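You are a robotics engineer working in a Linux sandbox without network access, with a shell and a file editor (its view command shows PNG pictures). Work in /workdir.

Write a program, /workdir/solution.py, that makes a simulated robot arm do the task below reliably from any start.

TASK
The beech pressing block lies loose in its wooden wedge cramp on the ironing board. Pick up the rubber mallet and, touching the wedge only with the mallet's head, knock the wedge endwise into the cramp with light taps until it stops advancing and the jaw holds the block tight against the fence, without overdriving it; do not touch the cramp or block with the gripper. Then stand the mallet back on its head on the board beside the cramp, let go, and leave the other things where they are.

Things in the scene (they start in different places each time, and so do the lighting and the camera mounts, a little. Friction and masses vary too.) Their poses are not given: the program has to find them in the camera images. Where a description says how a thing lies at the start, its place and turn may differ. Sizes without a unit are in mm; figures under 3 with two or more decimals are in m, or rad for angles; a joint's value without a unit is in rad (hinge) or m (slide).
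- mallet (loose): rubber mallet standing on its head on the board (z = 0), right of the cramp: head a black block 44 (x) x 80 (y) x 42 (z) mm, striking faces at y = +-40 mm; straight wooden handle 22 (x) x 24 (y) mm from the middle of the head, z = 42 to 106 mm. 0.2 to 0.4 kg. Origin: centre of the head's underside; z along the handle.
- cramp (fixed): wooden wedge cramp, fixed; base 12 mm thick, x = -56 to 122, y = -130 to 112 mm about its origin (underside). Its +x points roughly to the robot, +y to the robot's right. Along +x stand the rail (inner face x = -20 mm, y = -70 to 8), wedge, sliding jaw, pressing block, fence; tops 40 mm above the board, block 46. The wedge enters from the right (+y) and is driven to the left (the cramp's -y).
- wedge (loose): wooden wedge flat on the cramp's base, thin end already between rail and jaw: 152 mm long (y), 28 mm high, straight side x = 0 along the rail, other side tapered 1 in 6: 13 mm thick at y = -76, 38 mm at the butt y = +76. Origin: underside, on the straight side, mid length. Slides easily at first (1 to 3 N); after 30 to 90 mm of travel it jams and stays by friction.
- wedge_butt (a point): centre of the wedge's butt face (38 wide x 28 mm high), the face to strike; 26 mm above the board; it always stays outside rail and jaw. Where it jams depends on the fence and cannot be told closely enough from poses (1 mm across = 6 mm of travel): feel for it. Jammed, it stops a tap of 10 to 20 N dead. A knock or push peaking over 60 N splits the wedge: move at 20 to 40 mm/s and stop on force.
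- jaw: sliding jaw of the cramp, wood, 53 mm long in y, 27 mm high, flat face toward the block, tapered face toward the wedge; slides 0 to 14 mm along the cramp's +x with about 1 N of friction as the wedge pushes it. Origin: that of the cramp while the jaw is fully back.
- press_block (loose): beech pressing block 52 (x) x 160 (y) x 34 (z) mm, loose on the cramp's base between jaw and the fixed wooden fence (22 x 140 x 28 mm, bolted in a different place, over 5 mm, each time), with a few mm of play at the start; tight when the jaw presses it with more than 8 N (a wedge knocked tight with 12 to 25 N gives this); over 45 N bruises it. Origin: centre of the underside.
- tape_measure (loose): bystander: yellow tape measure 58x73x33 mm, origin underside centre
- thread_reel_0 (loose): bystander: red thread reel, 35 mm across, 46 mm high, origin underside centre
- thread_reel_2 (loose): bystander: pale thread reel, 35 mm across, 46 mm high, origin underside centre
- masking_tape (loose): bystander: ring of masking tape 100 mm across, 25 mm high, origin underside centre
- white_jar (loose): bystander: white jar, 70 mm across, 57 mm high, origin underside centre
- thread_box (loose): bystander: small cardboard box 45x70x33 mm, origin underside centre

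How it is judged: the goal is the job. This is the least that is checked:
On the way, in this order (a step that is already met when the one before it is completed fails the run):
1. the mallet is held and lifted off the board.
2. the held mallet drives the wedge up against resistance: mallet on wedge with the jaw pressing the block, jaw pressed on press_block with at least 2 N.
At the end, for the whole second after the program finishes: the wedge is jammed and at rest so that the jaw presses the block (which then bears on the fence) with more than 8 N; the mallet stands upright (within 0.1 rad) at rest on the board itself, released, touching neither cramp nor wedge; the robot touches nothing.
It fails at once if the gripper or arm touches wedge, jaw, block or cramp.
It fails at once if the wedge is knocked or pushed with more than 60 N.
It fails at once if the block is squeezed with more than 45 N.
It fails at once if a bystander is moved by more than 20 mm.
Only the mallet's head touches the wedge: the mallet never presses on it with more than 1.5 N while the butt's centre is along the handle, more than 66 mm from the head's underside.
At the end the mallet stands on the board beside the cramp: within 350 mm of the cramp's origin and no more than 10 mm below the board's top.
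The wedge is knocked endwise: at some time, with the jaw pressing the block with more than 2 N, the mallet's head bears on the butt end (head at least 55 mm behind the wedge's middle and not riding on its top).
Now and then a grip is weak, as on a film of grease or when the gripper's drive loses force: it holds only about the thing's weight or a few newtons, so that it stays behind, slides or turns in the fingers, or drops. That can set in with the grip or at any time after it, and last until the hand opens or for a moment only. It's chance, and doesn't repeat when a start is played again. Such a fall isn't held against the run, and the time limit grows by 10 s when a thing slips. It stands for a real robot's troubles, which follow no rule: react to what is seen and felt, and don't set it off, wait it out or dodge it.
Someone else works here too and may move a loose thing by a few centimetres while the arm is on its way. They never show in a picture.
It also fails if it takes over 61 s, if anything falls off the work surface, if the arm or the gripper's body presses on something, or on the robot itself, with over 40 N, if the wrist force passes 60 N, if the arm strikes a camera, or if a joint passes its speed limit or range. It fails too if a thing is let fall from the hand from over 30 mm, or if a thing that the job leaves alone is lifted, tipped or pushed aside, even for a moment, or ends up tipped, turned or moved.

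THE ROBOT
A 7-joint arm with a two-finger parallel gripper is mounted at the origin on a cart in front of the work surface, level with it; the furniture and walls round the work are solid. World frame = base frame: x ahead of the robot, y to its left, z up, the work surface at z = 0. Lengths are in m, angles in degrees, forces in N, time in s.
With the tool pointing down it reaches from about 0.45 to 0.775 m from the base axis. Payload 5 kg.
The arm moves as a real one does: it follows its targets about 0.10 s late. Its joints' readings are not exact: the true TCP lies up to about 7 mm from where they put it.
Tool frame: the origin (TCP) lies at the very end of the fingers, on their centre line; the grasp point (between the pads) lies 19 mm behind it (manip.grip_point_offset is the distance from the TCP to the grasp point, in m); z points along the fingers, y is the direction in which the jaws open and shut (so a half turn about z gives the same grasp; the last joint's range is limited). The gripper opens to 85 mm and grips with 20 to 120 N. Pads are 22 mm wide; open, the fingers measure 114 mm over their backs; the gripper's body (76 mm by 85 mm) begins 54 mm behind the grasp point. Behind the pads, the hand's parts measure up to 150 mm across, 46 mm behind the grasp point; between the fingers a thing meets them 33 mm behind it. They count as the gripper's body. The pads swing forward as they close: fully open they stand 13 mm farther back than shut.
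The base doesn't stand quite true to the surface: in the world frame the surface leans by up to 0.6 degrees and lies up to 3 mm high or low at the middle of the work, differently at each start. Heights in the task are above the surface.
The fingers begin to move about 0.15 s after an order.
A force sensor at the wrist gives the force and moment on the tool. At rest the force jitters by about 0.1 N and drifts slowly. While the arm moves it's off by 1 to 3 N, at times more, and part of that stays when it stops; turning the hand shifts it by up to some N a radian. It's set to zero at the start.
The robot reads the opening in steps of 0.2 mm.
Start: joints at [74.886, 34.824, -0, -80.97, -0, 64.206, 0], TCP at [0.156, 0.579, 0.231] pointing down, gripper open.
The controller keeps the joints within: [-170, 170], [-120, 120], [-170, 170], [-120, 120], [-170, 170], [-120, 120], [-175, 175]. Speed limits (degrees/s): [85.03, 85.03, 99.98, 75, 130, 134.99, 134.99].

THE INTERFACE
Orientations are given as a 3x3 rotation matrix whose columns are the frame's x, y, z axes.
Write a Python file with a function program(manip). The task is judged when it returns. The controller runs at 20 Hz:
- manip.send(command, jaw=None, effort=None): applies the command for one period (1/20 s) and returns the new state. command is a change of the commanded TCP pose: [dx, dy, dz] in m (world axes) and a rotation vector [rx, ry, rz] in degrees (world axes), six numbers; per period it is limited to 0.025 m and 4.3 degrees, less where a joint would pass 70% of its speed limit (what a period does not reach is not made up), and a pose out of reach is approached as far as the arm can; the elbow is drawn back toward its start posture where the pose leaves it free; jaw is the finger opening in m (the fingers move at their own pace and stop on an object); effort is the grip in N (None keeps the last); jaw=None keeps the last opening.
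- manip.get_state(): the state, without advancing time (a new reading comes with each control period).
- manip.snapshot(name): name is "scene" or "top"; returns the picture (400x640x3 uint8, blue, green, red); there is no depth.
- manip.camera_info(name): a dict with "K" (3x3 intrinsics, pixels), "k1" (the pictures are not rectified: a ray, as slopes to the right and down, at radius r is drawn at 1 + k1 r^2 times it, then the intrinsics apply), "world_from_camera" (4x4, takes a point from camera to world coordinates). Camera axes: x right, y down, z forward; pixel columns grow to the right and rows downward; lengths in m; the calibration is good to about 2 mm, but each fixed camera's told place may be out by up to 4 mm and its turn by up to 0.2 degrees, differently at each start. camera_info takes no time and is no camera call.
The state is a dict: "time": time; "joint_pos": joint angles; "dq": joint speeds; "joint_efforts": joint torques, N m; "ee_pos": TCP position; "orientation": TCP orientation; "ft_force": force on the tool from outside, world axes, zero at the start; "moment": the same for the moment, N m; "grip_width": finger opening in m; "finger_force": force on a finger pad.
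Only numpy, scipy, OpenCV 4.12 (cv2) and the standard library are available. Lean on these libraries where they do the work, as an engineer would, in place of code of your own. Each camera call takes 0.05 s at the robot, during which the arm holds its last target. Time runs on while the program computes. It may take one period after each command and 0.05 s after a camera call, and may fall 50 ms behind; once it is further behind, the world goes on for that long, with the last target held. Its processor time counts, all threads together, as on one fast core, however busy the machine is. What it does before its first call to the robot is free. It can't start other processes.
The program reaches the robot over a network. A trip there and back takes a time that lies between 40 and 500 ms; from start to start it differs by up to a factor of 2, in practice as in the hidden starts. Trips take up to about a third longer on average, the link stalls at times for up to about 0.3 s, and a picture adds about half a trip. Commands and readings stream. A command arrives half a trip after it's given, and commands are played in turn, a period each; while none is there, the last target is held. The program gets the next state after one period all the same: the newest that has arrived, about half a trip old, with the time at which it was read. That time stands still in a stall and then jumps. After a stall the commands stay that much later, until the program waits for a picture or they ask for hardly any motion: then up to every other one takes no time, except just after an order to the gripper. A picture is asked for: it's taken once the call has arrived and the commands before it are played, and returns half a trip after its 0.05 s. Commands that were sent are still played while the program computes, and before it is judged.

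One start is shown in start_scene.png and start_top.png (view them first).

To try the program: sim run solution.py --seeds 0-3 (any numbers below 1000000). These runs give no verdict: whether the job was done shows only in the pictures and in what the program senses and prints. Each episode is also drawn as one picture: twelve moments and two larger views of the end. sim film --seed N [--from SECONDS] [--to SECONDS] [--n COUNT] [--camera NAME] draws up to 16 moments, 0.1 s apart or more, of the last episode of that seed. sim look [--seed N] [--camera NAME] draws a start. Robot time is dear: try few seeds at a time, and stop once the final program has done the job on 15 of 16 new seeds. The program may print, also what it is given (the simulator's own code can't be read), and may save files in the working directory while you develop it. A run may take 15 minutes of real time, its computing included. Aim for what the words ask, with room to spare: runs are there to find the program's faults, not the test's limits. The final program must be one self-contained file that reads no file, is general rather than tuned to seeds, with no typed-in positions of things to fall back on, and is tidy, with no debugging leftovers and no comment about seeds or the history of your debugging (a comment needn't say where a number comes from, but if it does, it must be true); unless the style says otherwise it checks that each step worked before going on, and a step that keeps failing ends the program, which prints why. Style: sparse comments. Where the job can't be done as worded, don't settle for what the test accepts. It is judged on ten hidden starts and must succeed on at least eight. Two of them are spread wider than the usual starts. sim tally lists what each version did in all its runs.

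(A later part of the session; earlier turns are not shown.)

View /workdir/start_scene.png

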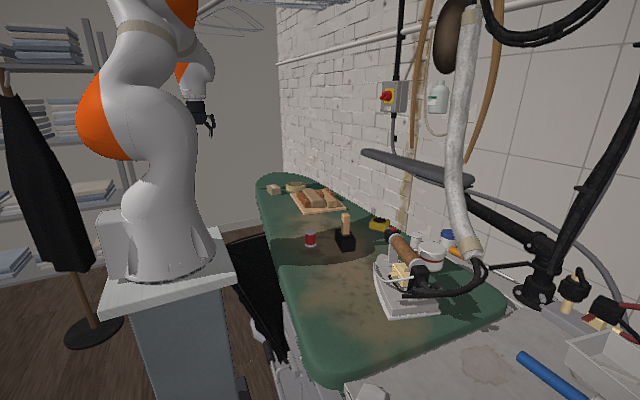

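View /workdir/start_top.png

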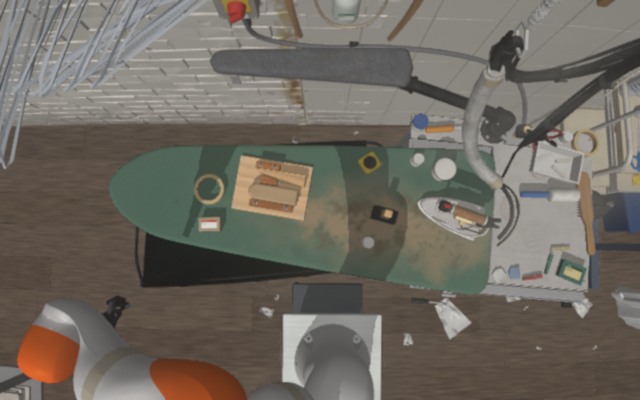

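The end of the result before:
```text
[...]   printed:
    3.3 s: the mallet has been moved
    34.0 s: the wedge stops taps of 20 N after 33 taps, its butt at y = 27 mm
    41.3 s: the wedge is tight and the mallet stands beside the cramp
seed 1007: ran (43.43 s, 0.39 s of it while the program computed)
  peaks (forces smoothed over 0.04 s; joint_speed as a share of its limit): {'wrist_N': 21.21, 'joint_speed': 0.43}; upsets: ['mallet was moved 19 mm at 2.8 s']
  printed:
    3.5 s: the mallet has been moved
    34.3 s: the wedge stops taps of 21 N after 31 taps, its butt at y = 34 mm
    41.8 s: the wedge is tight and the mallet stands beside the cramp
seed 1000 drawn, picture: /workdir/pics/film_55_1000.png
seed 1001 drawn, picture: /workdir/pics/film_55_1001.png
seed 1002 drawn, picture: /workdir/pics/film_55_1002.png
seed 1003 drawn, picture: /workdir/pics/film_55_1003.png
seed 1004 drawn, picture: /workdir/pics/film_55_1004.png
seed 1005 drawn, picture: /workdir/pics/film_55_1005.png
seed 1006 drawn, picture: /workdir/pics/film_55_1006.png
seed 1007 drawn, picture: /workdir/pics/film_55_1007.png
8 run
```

```bash
cd /workdir; sim run solution.py --seeds 1008-1015; sim tally | tail -3; python3 - <<'E'
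import cv2,glob,numpy as np
t=[]
for s in range(1000,1016):
    im=cv2.imread(sorted(glob.glob('pics/film_*_%d.png'%s))[-1])
    a=cv2.resize(im[835:945,190:340],(450,330),interpolation=cv2.INTER_CUBIC); b=cv2.resize(im[850:970,830:990],(440,330),interpolation=cv2.INTER_CUBIC)
    cv2.putText(a,str(s),(4,20),0,.7,(0,255,255),2); t.append(np.hstack([a,b]))
for k in (0,1): cv2.imwrite('z%d.png'%k,np.vstack([np.hstack(t[i:i+2]) for i in range(8*k,8*k+8,2)]))
E
```

View /workdir/z0.png

View /workdir/z1.png

```text
seed 1008: ran (49.2 s, 0.38 s of it while the program computed)
  peaks (forces smoothed over 0.04 s; joint_speed as a share of its limit): {'wrist_N': 19.37, 'joint_speed': 0.46}; upsets: ['mallet was moved 19 mm at 2.6 s']
  printed:
    3.3 s: the mallet has been moved
    39.8 s: the wedge stops taps of 20 N after 38 taps, its butt at y = 20 mm
    47.7 s: the wedge is tight and the mallet stands beside the cramp
seed 1009: ran (37.88 s, 0.41 s of it while the program computed)
  peaks (forces smoothed over 0.04 s; joint_speed as a share of its limit): {'wrist_N': 23.82, 'joint_speed': 0.42}; upsets: ['mallet was moved 32 mm at 2.6 s']
  printed:
    3.2 s: the mallet has been moved
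    29.5 s: the wedge stops taps of 22 N after 28 taps, its butt at y = 43 mm
    36.3 s: the wedge is tight and the mallet stands beside the cramp
seed 1010: ran (37.26 s, 0.28 s of it while the program computed)
  peaks (forces smoothed over 0.04 s; joint_speed as a share of its limit): {'wrist_N': 18.38, 'joint_speed': 0.41}
  printed:
    28.9 s: the wedge stops taps of 19 N after 33 taps, its butt at y = 28 mm
    35.7 s: the wedge is tight and the mallet stands beside the cramp
seed 1011: ran (38.62 s, 0.36 s of it while the program computed)
  peaks (forces smoothed over 0.04 s; joint_speed as a share of its limit): {'wrist_N': 19.29, 'joint_speed': 0.42}; upsets: ['mallet was moved 32 mm at 2.8 s']
  printed:
    3.4 s: the mallet has been moved
    30.8 s: the wedge stops taps of 19 N after 29 taps, its butt at y = 45 mm
    37.1 s: the wedge is tight and the mallet stands beside the cramp
seed 1012: ran (36.79 s, 0.27 s of it while the program computed)
  peaks (forces smoothed over 0.04 s; joint_speed as a share of its limit): {'wrist_N': 19.27, 'joint_speed': 0.43}
  printed:
    27.4 s: the wedge stops taps of 20 N after 30 taps, its butt at y = 34 mm
    35.1 s: the wedge is tight and the mallet stands beside the cramp
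seed 1013: ran (43.97 s, 0.37 s of it while the program computed)
  peaks (forces smoothed over 0.04 s; joint_speed as a share of its limit): {'wrist_N': 20.2, 'joint_speed': 0.44}; upsets: ['mallet was moved 30 mm at 2.9 s']
  printed:
    3.4 s: the mallet has been moved
    34.6 s: the wedge stops taps of 20 N after 34 taps, its butt at y = 24 mm
    42.4 s: the wedge is tight and the mallet stands beside the cramp
seed 1014: ran (45.2 s, 0.41 s of it while the program computed)
  peaks (forces smoothed over 0.04 s; joint_speed as a share of its limit): {'wrist_N': 20.51, 'joint_speed': 0.42}
  printed:
    7.6 s: the mallet has left the hand
    36.5 s: the wedge stops taps of 21 N after 30 taps, its butt at y = 36 mm
    43.6 s: the wedge is tight and the mallet stands beside the cramp
seed 1015: ran (38.05 s, 0.42 s of it while the program computed)
  peaks (forces smoothed over 0.04 s; joint_speed as a share of its limit): {'wrist_N': 23.79, 'joint_speed': 0.44}; upsets: ['mallet was moved 29 mm at 2.8 s']
  printed:
    3.3 s: the mallet has been moved
    29.6 s: the wedge stops taps of 21 N after 28 taps, its butt at y = 43 mm
    36.6 s: the wedge is tight and the mallet stands beside the cramp
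seed 1008 drawn, picture: /workdir/pics/film_63_1008.png
seed 1009 drawn, picture: /workdir/pics/film_63_1009.png
seed 1010 drawn, picture: /workdir/pics/film_63_1010.png
seed 1011 drawn, picture: /workdir/pics/film_63_1011.png
seed 1012 drawn, picture: /workdir/pics/film_63_1012.png
seed 1013 drawn, picture: /workdir/pics/film_63_1013.png
seed 1014 drawn, picture: /workdir/pics/film_63_1014.png
seed 1015 drawn, picture: /workdir/pics/film_63_1015.png
8 run
version 13, inj_g.py: 1 runs, on seeds 23; peak wrist force 23 N, highest fall 53 mm, largest shift of a thing to be left alone 0 mm
version 14, dev.py: 7 runs, on seeds 209,215-216,267,296,328,346; peak wrist force 25 N, highest fall 0 mm, largest shift of a thing to be left alone 0 mm
version 15, solution.py as it stands: 18 runs, on seeds 226,259,1000-1015; peak wrist force 26 N, highest fall 0 mm, largest shift of a thing to be left alone 0 mm
```

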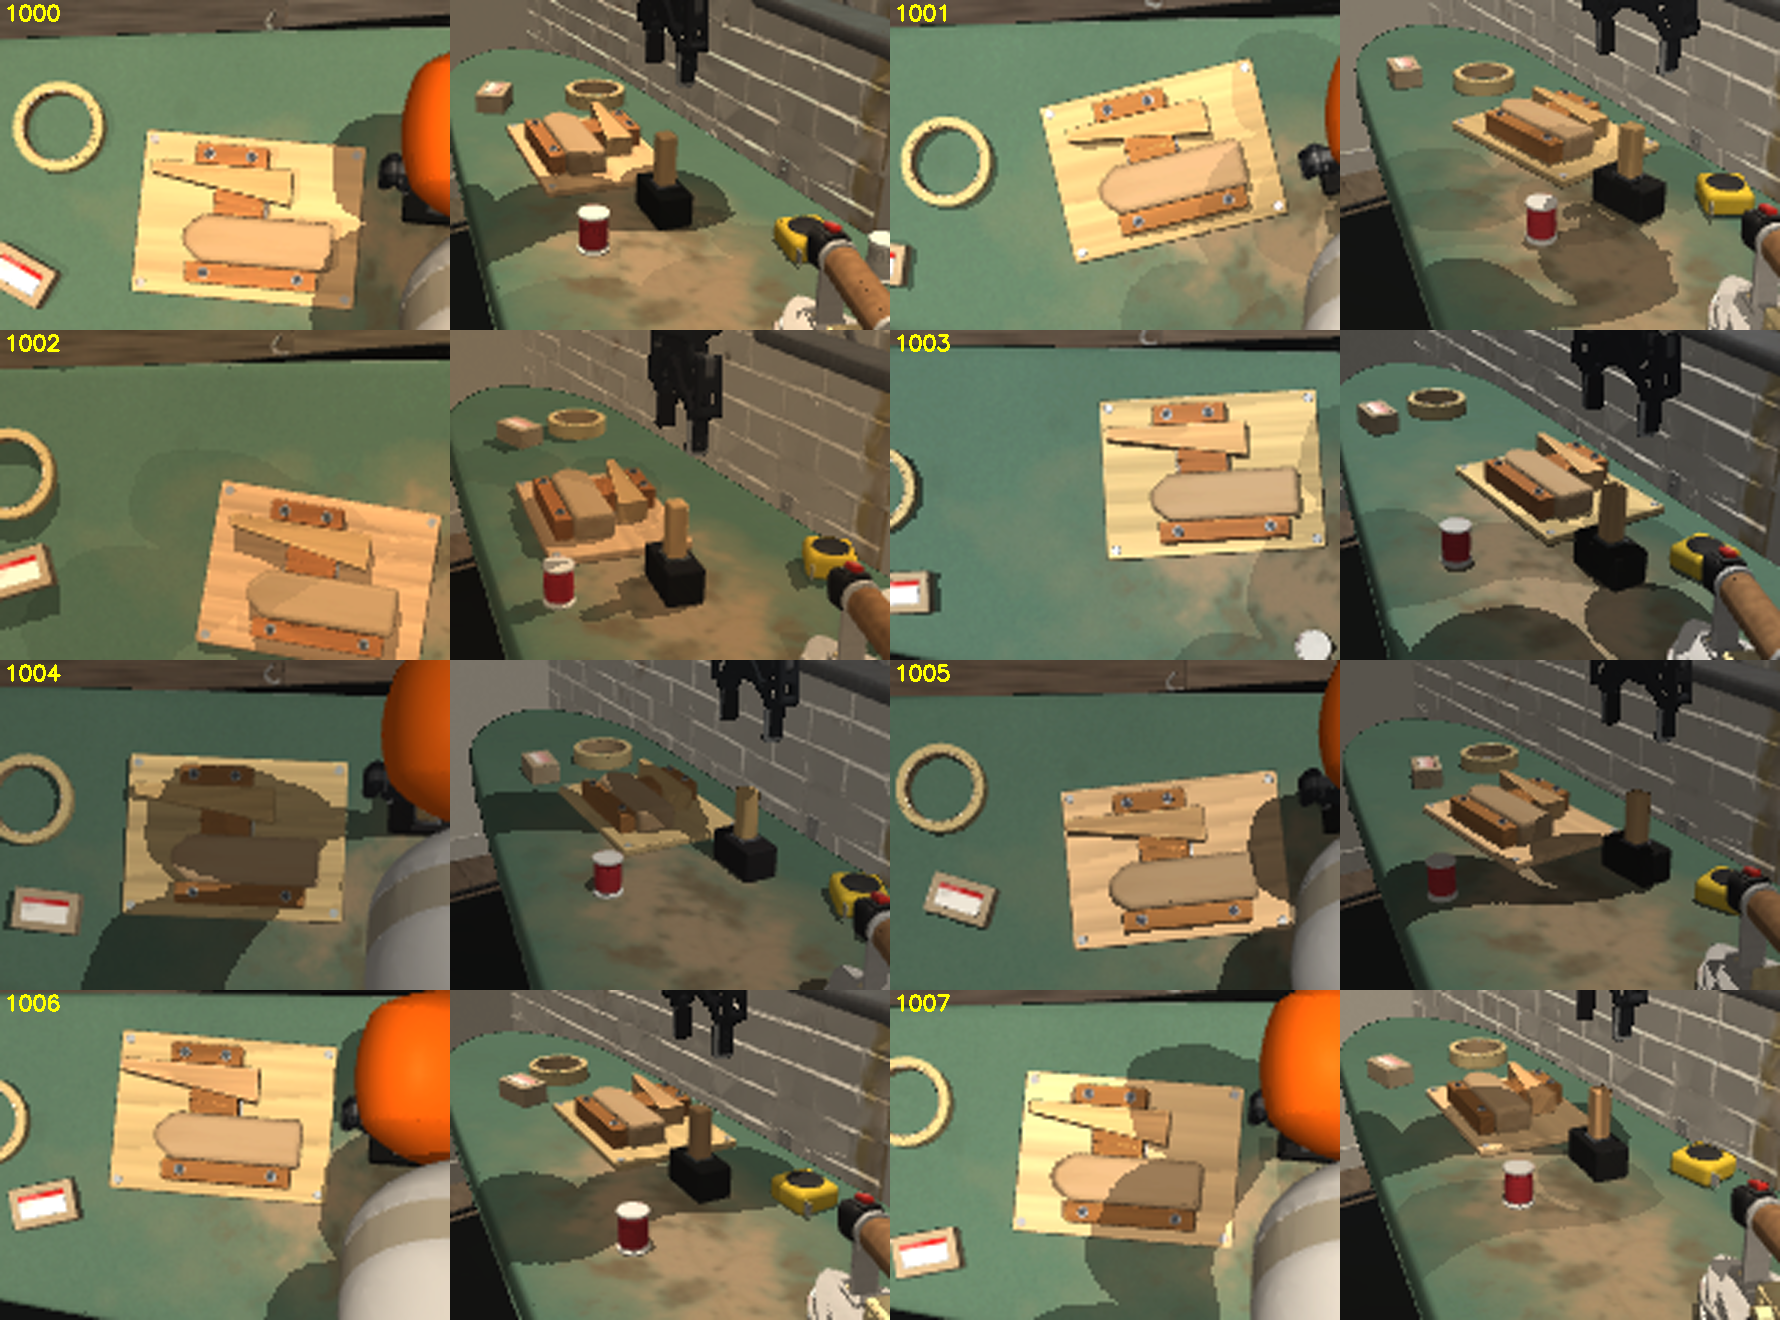

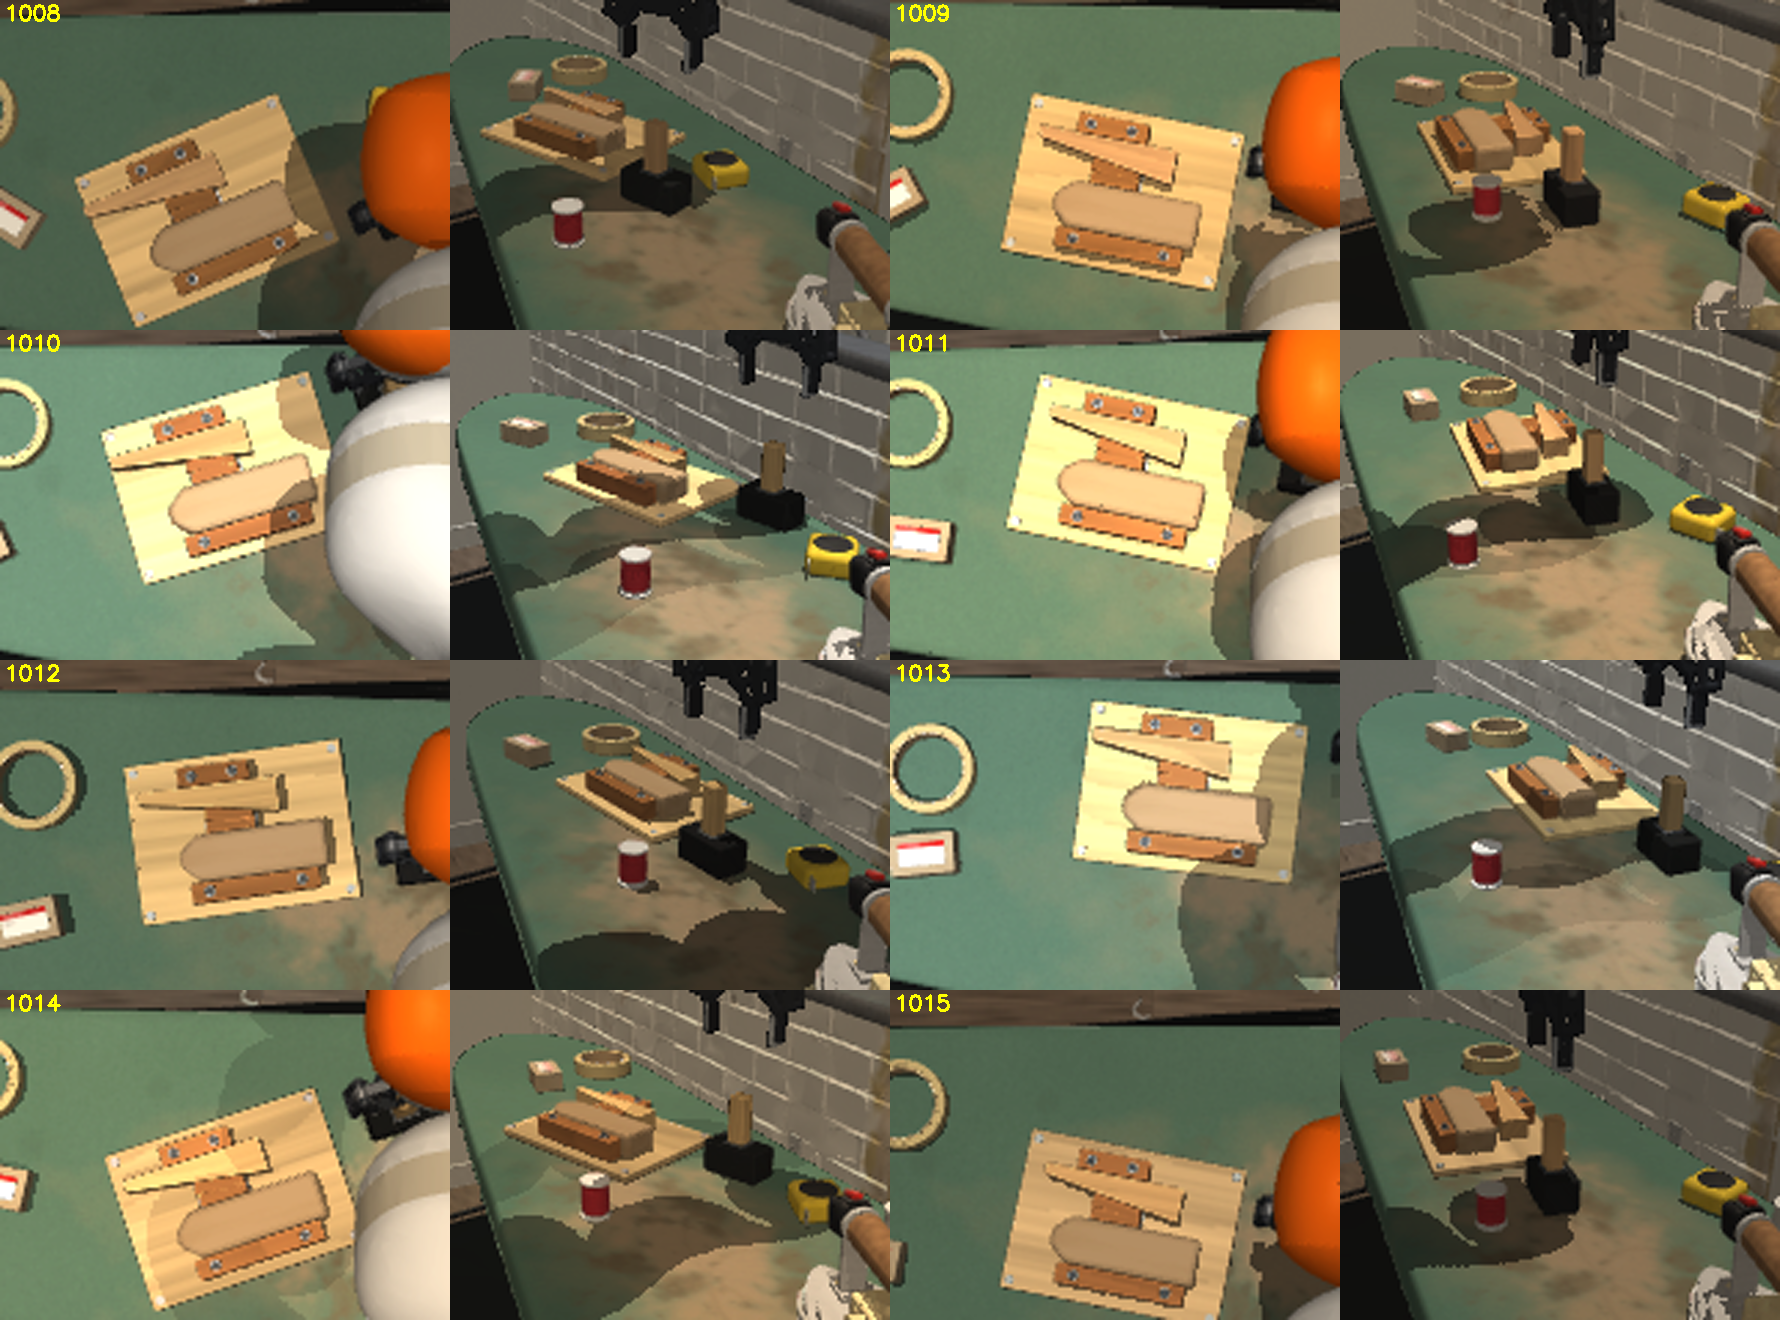

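```bash
cd /workdir; f=$(sim film --seed 1014 --from 5 --to 8.5 --n 8 --camera scene | grep -o '/workdir/pics/[^ ]*png'); python3 -c "
import cv2; im=cv2.imread('$f'); print(im.shape); cv2.imwrite('z.png',cv2.resize(im,None,fx=1.6,fy=1.6,interpolation=cv2.INTER_CUBIC))"; grep -n "open(\|seed\|pickle" solution.py
```

View /workdir/z.png

```text
(900, 1200, 3)
326:    def open(self):
510:        self.arm.open()
```

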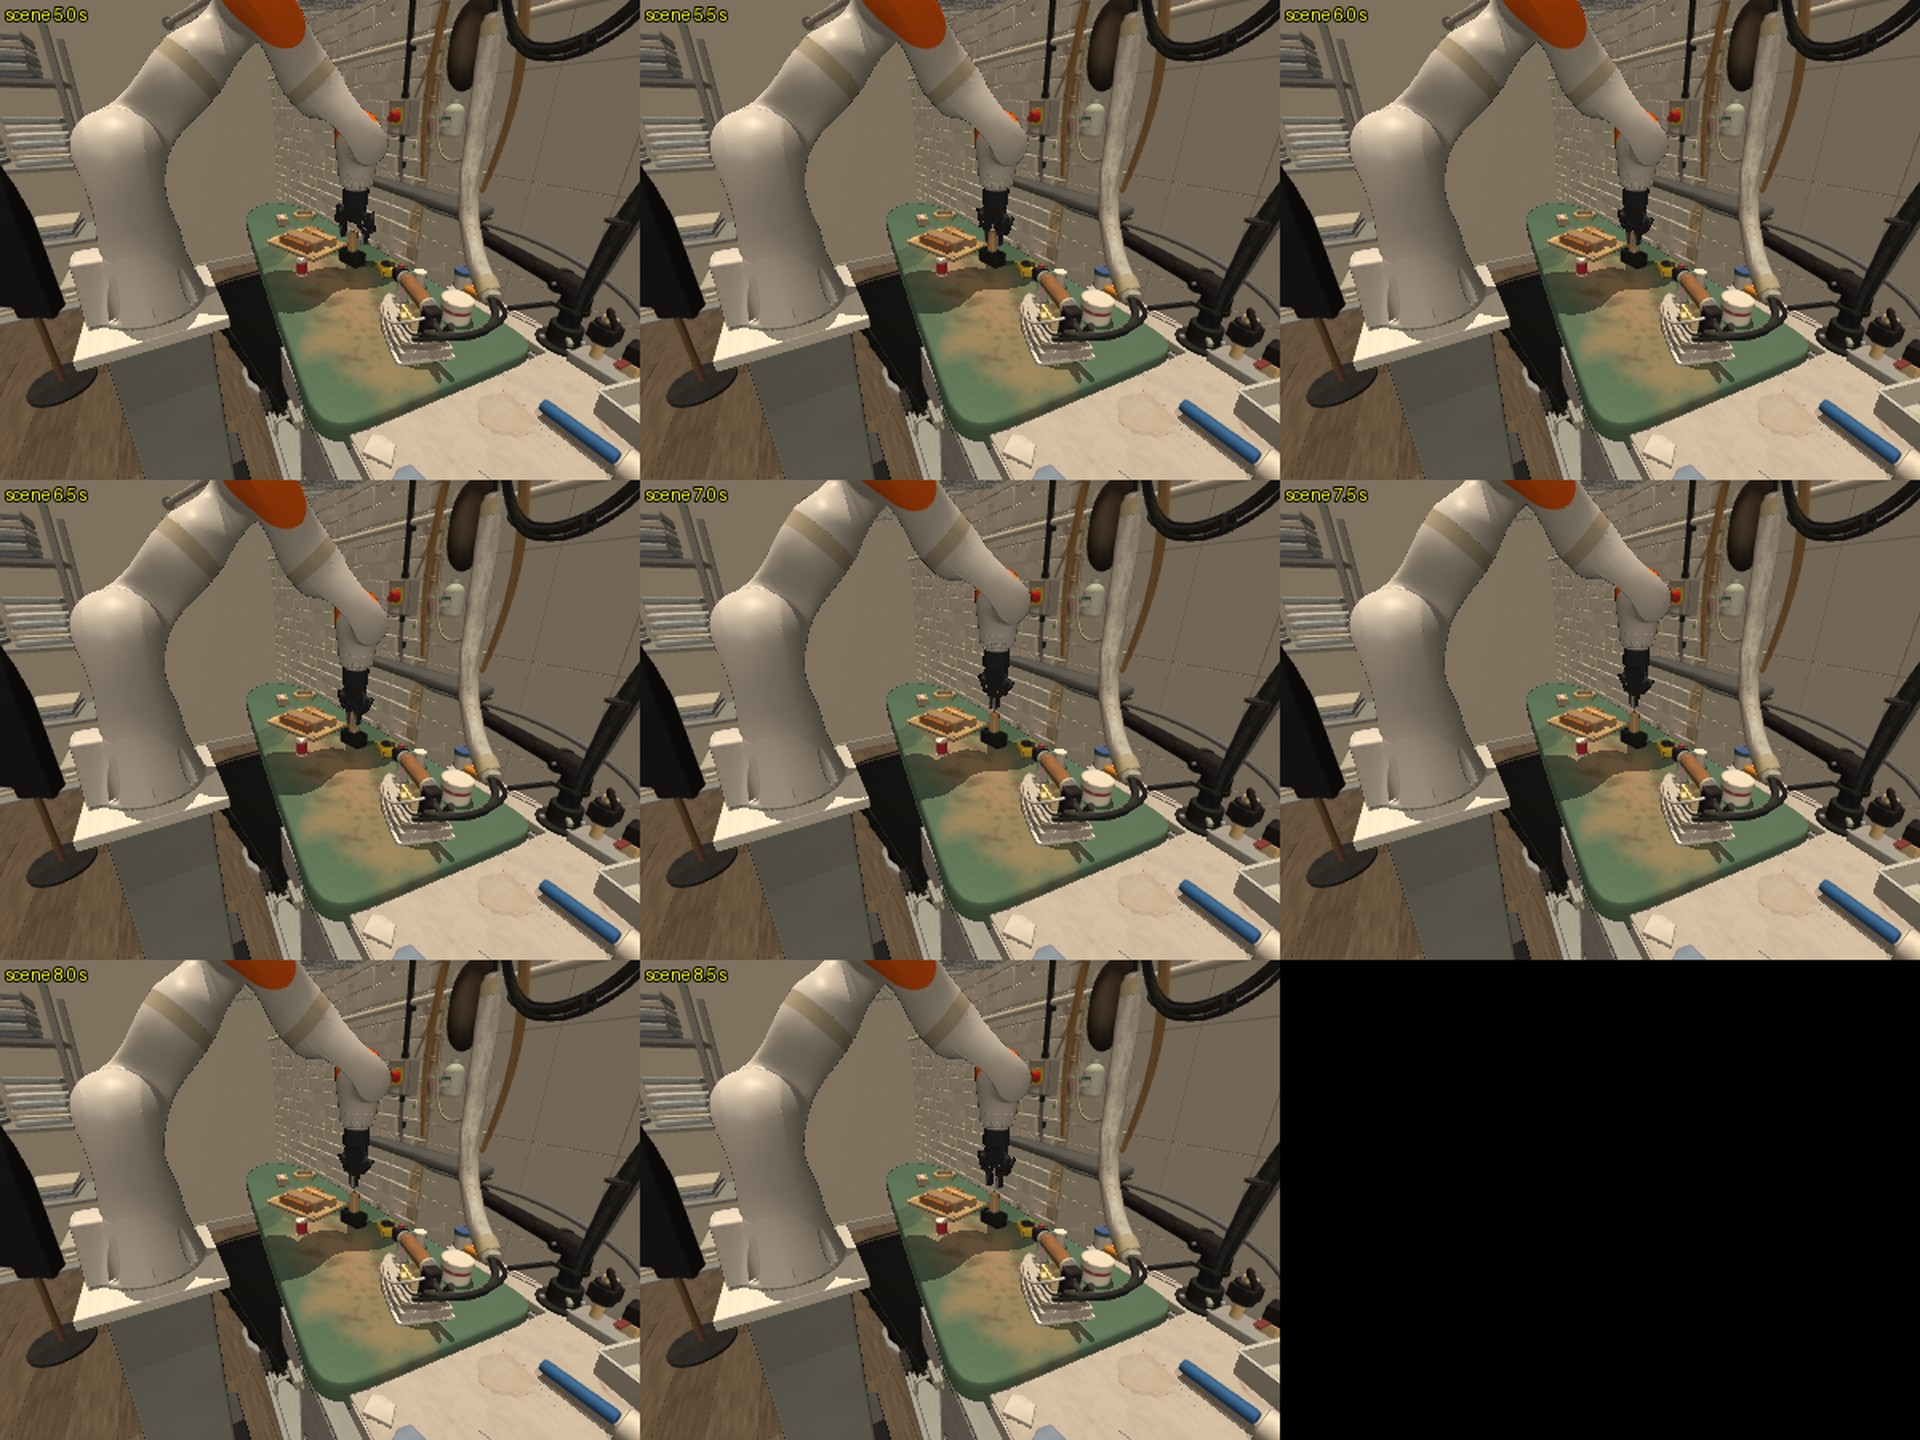

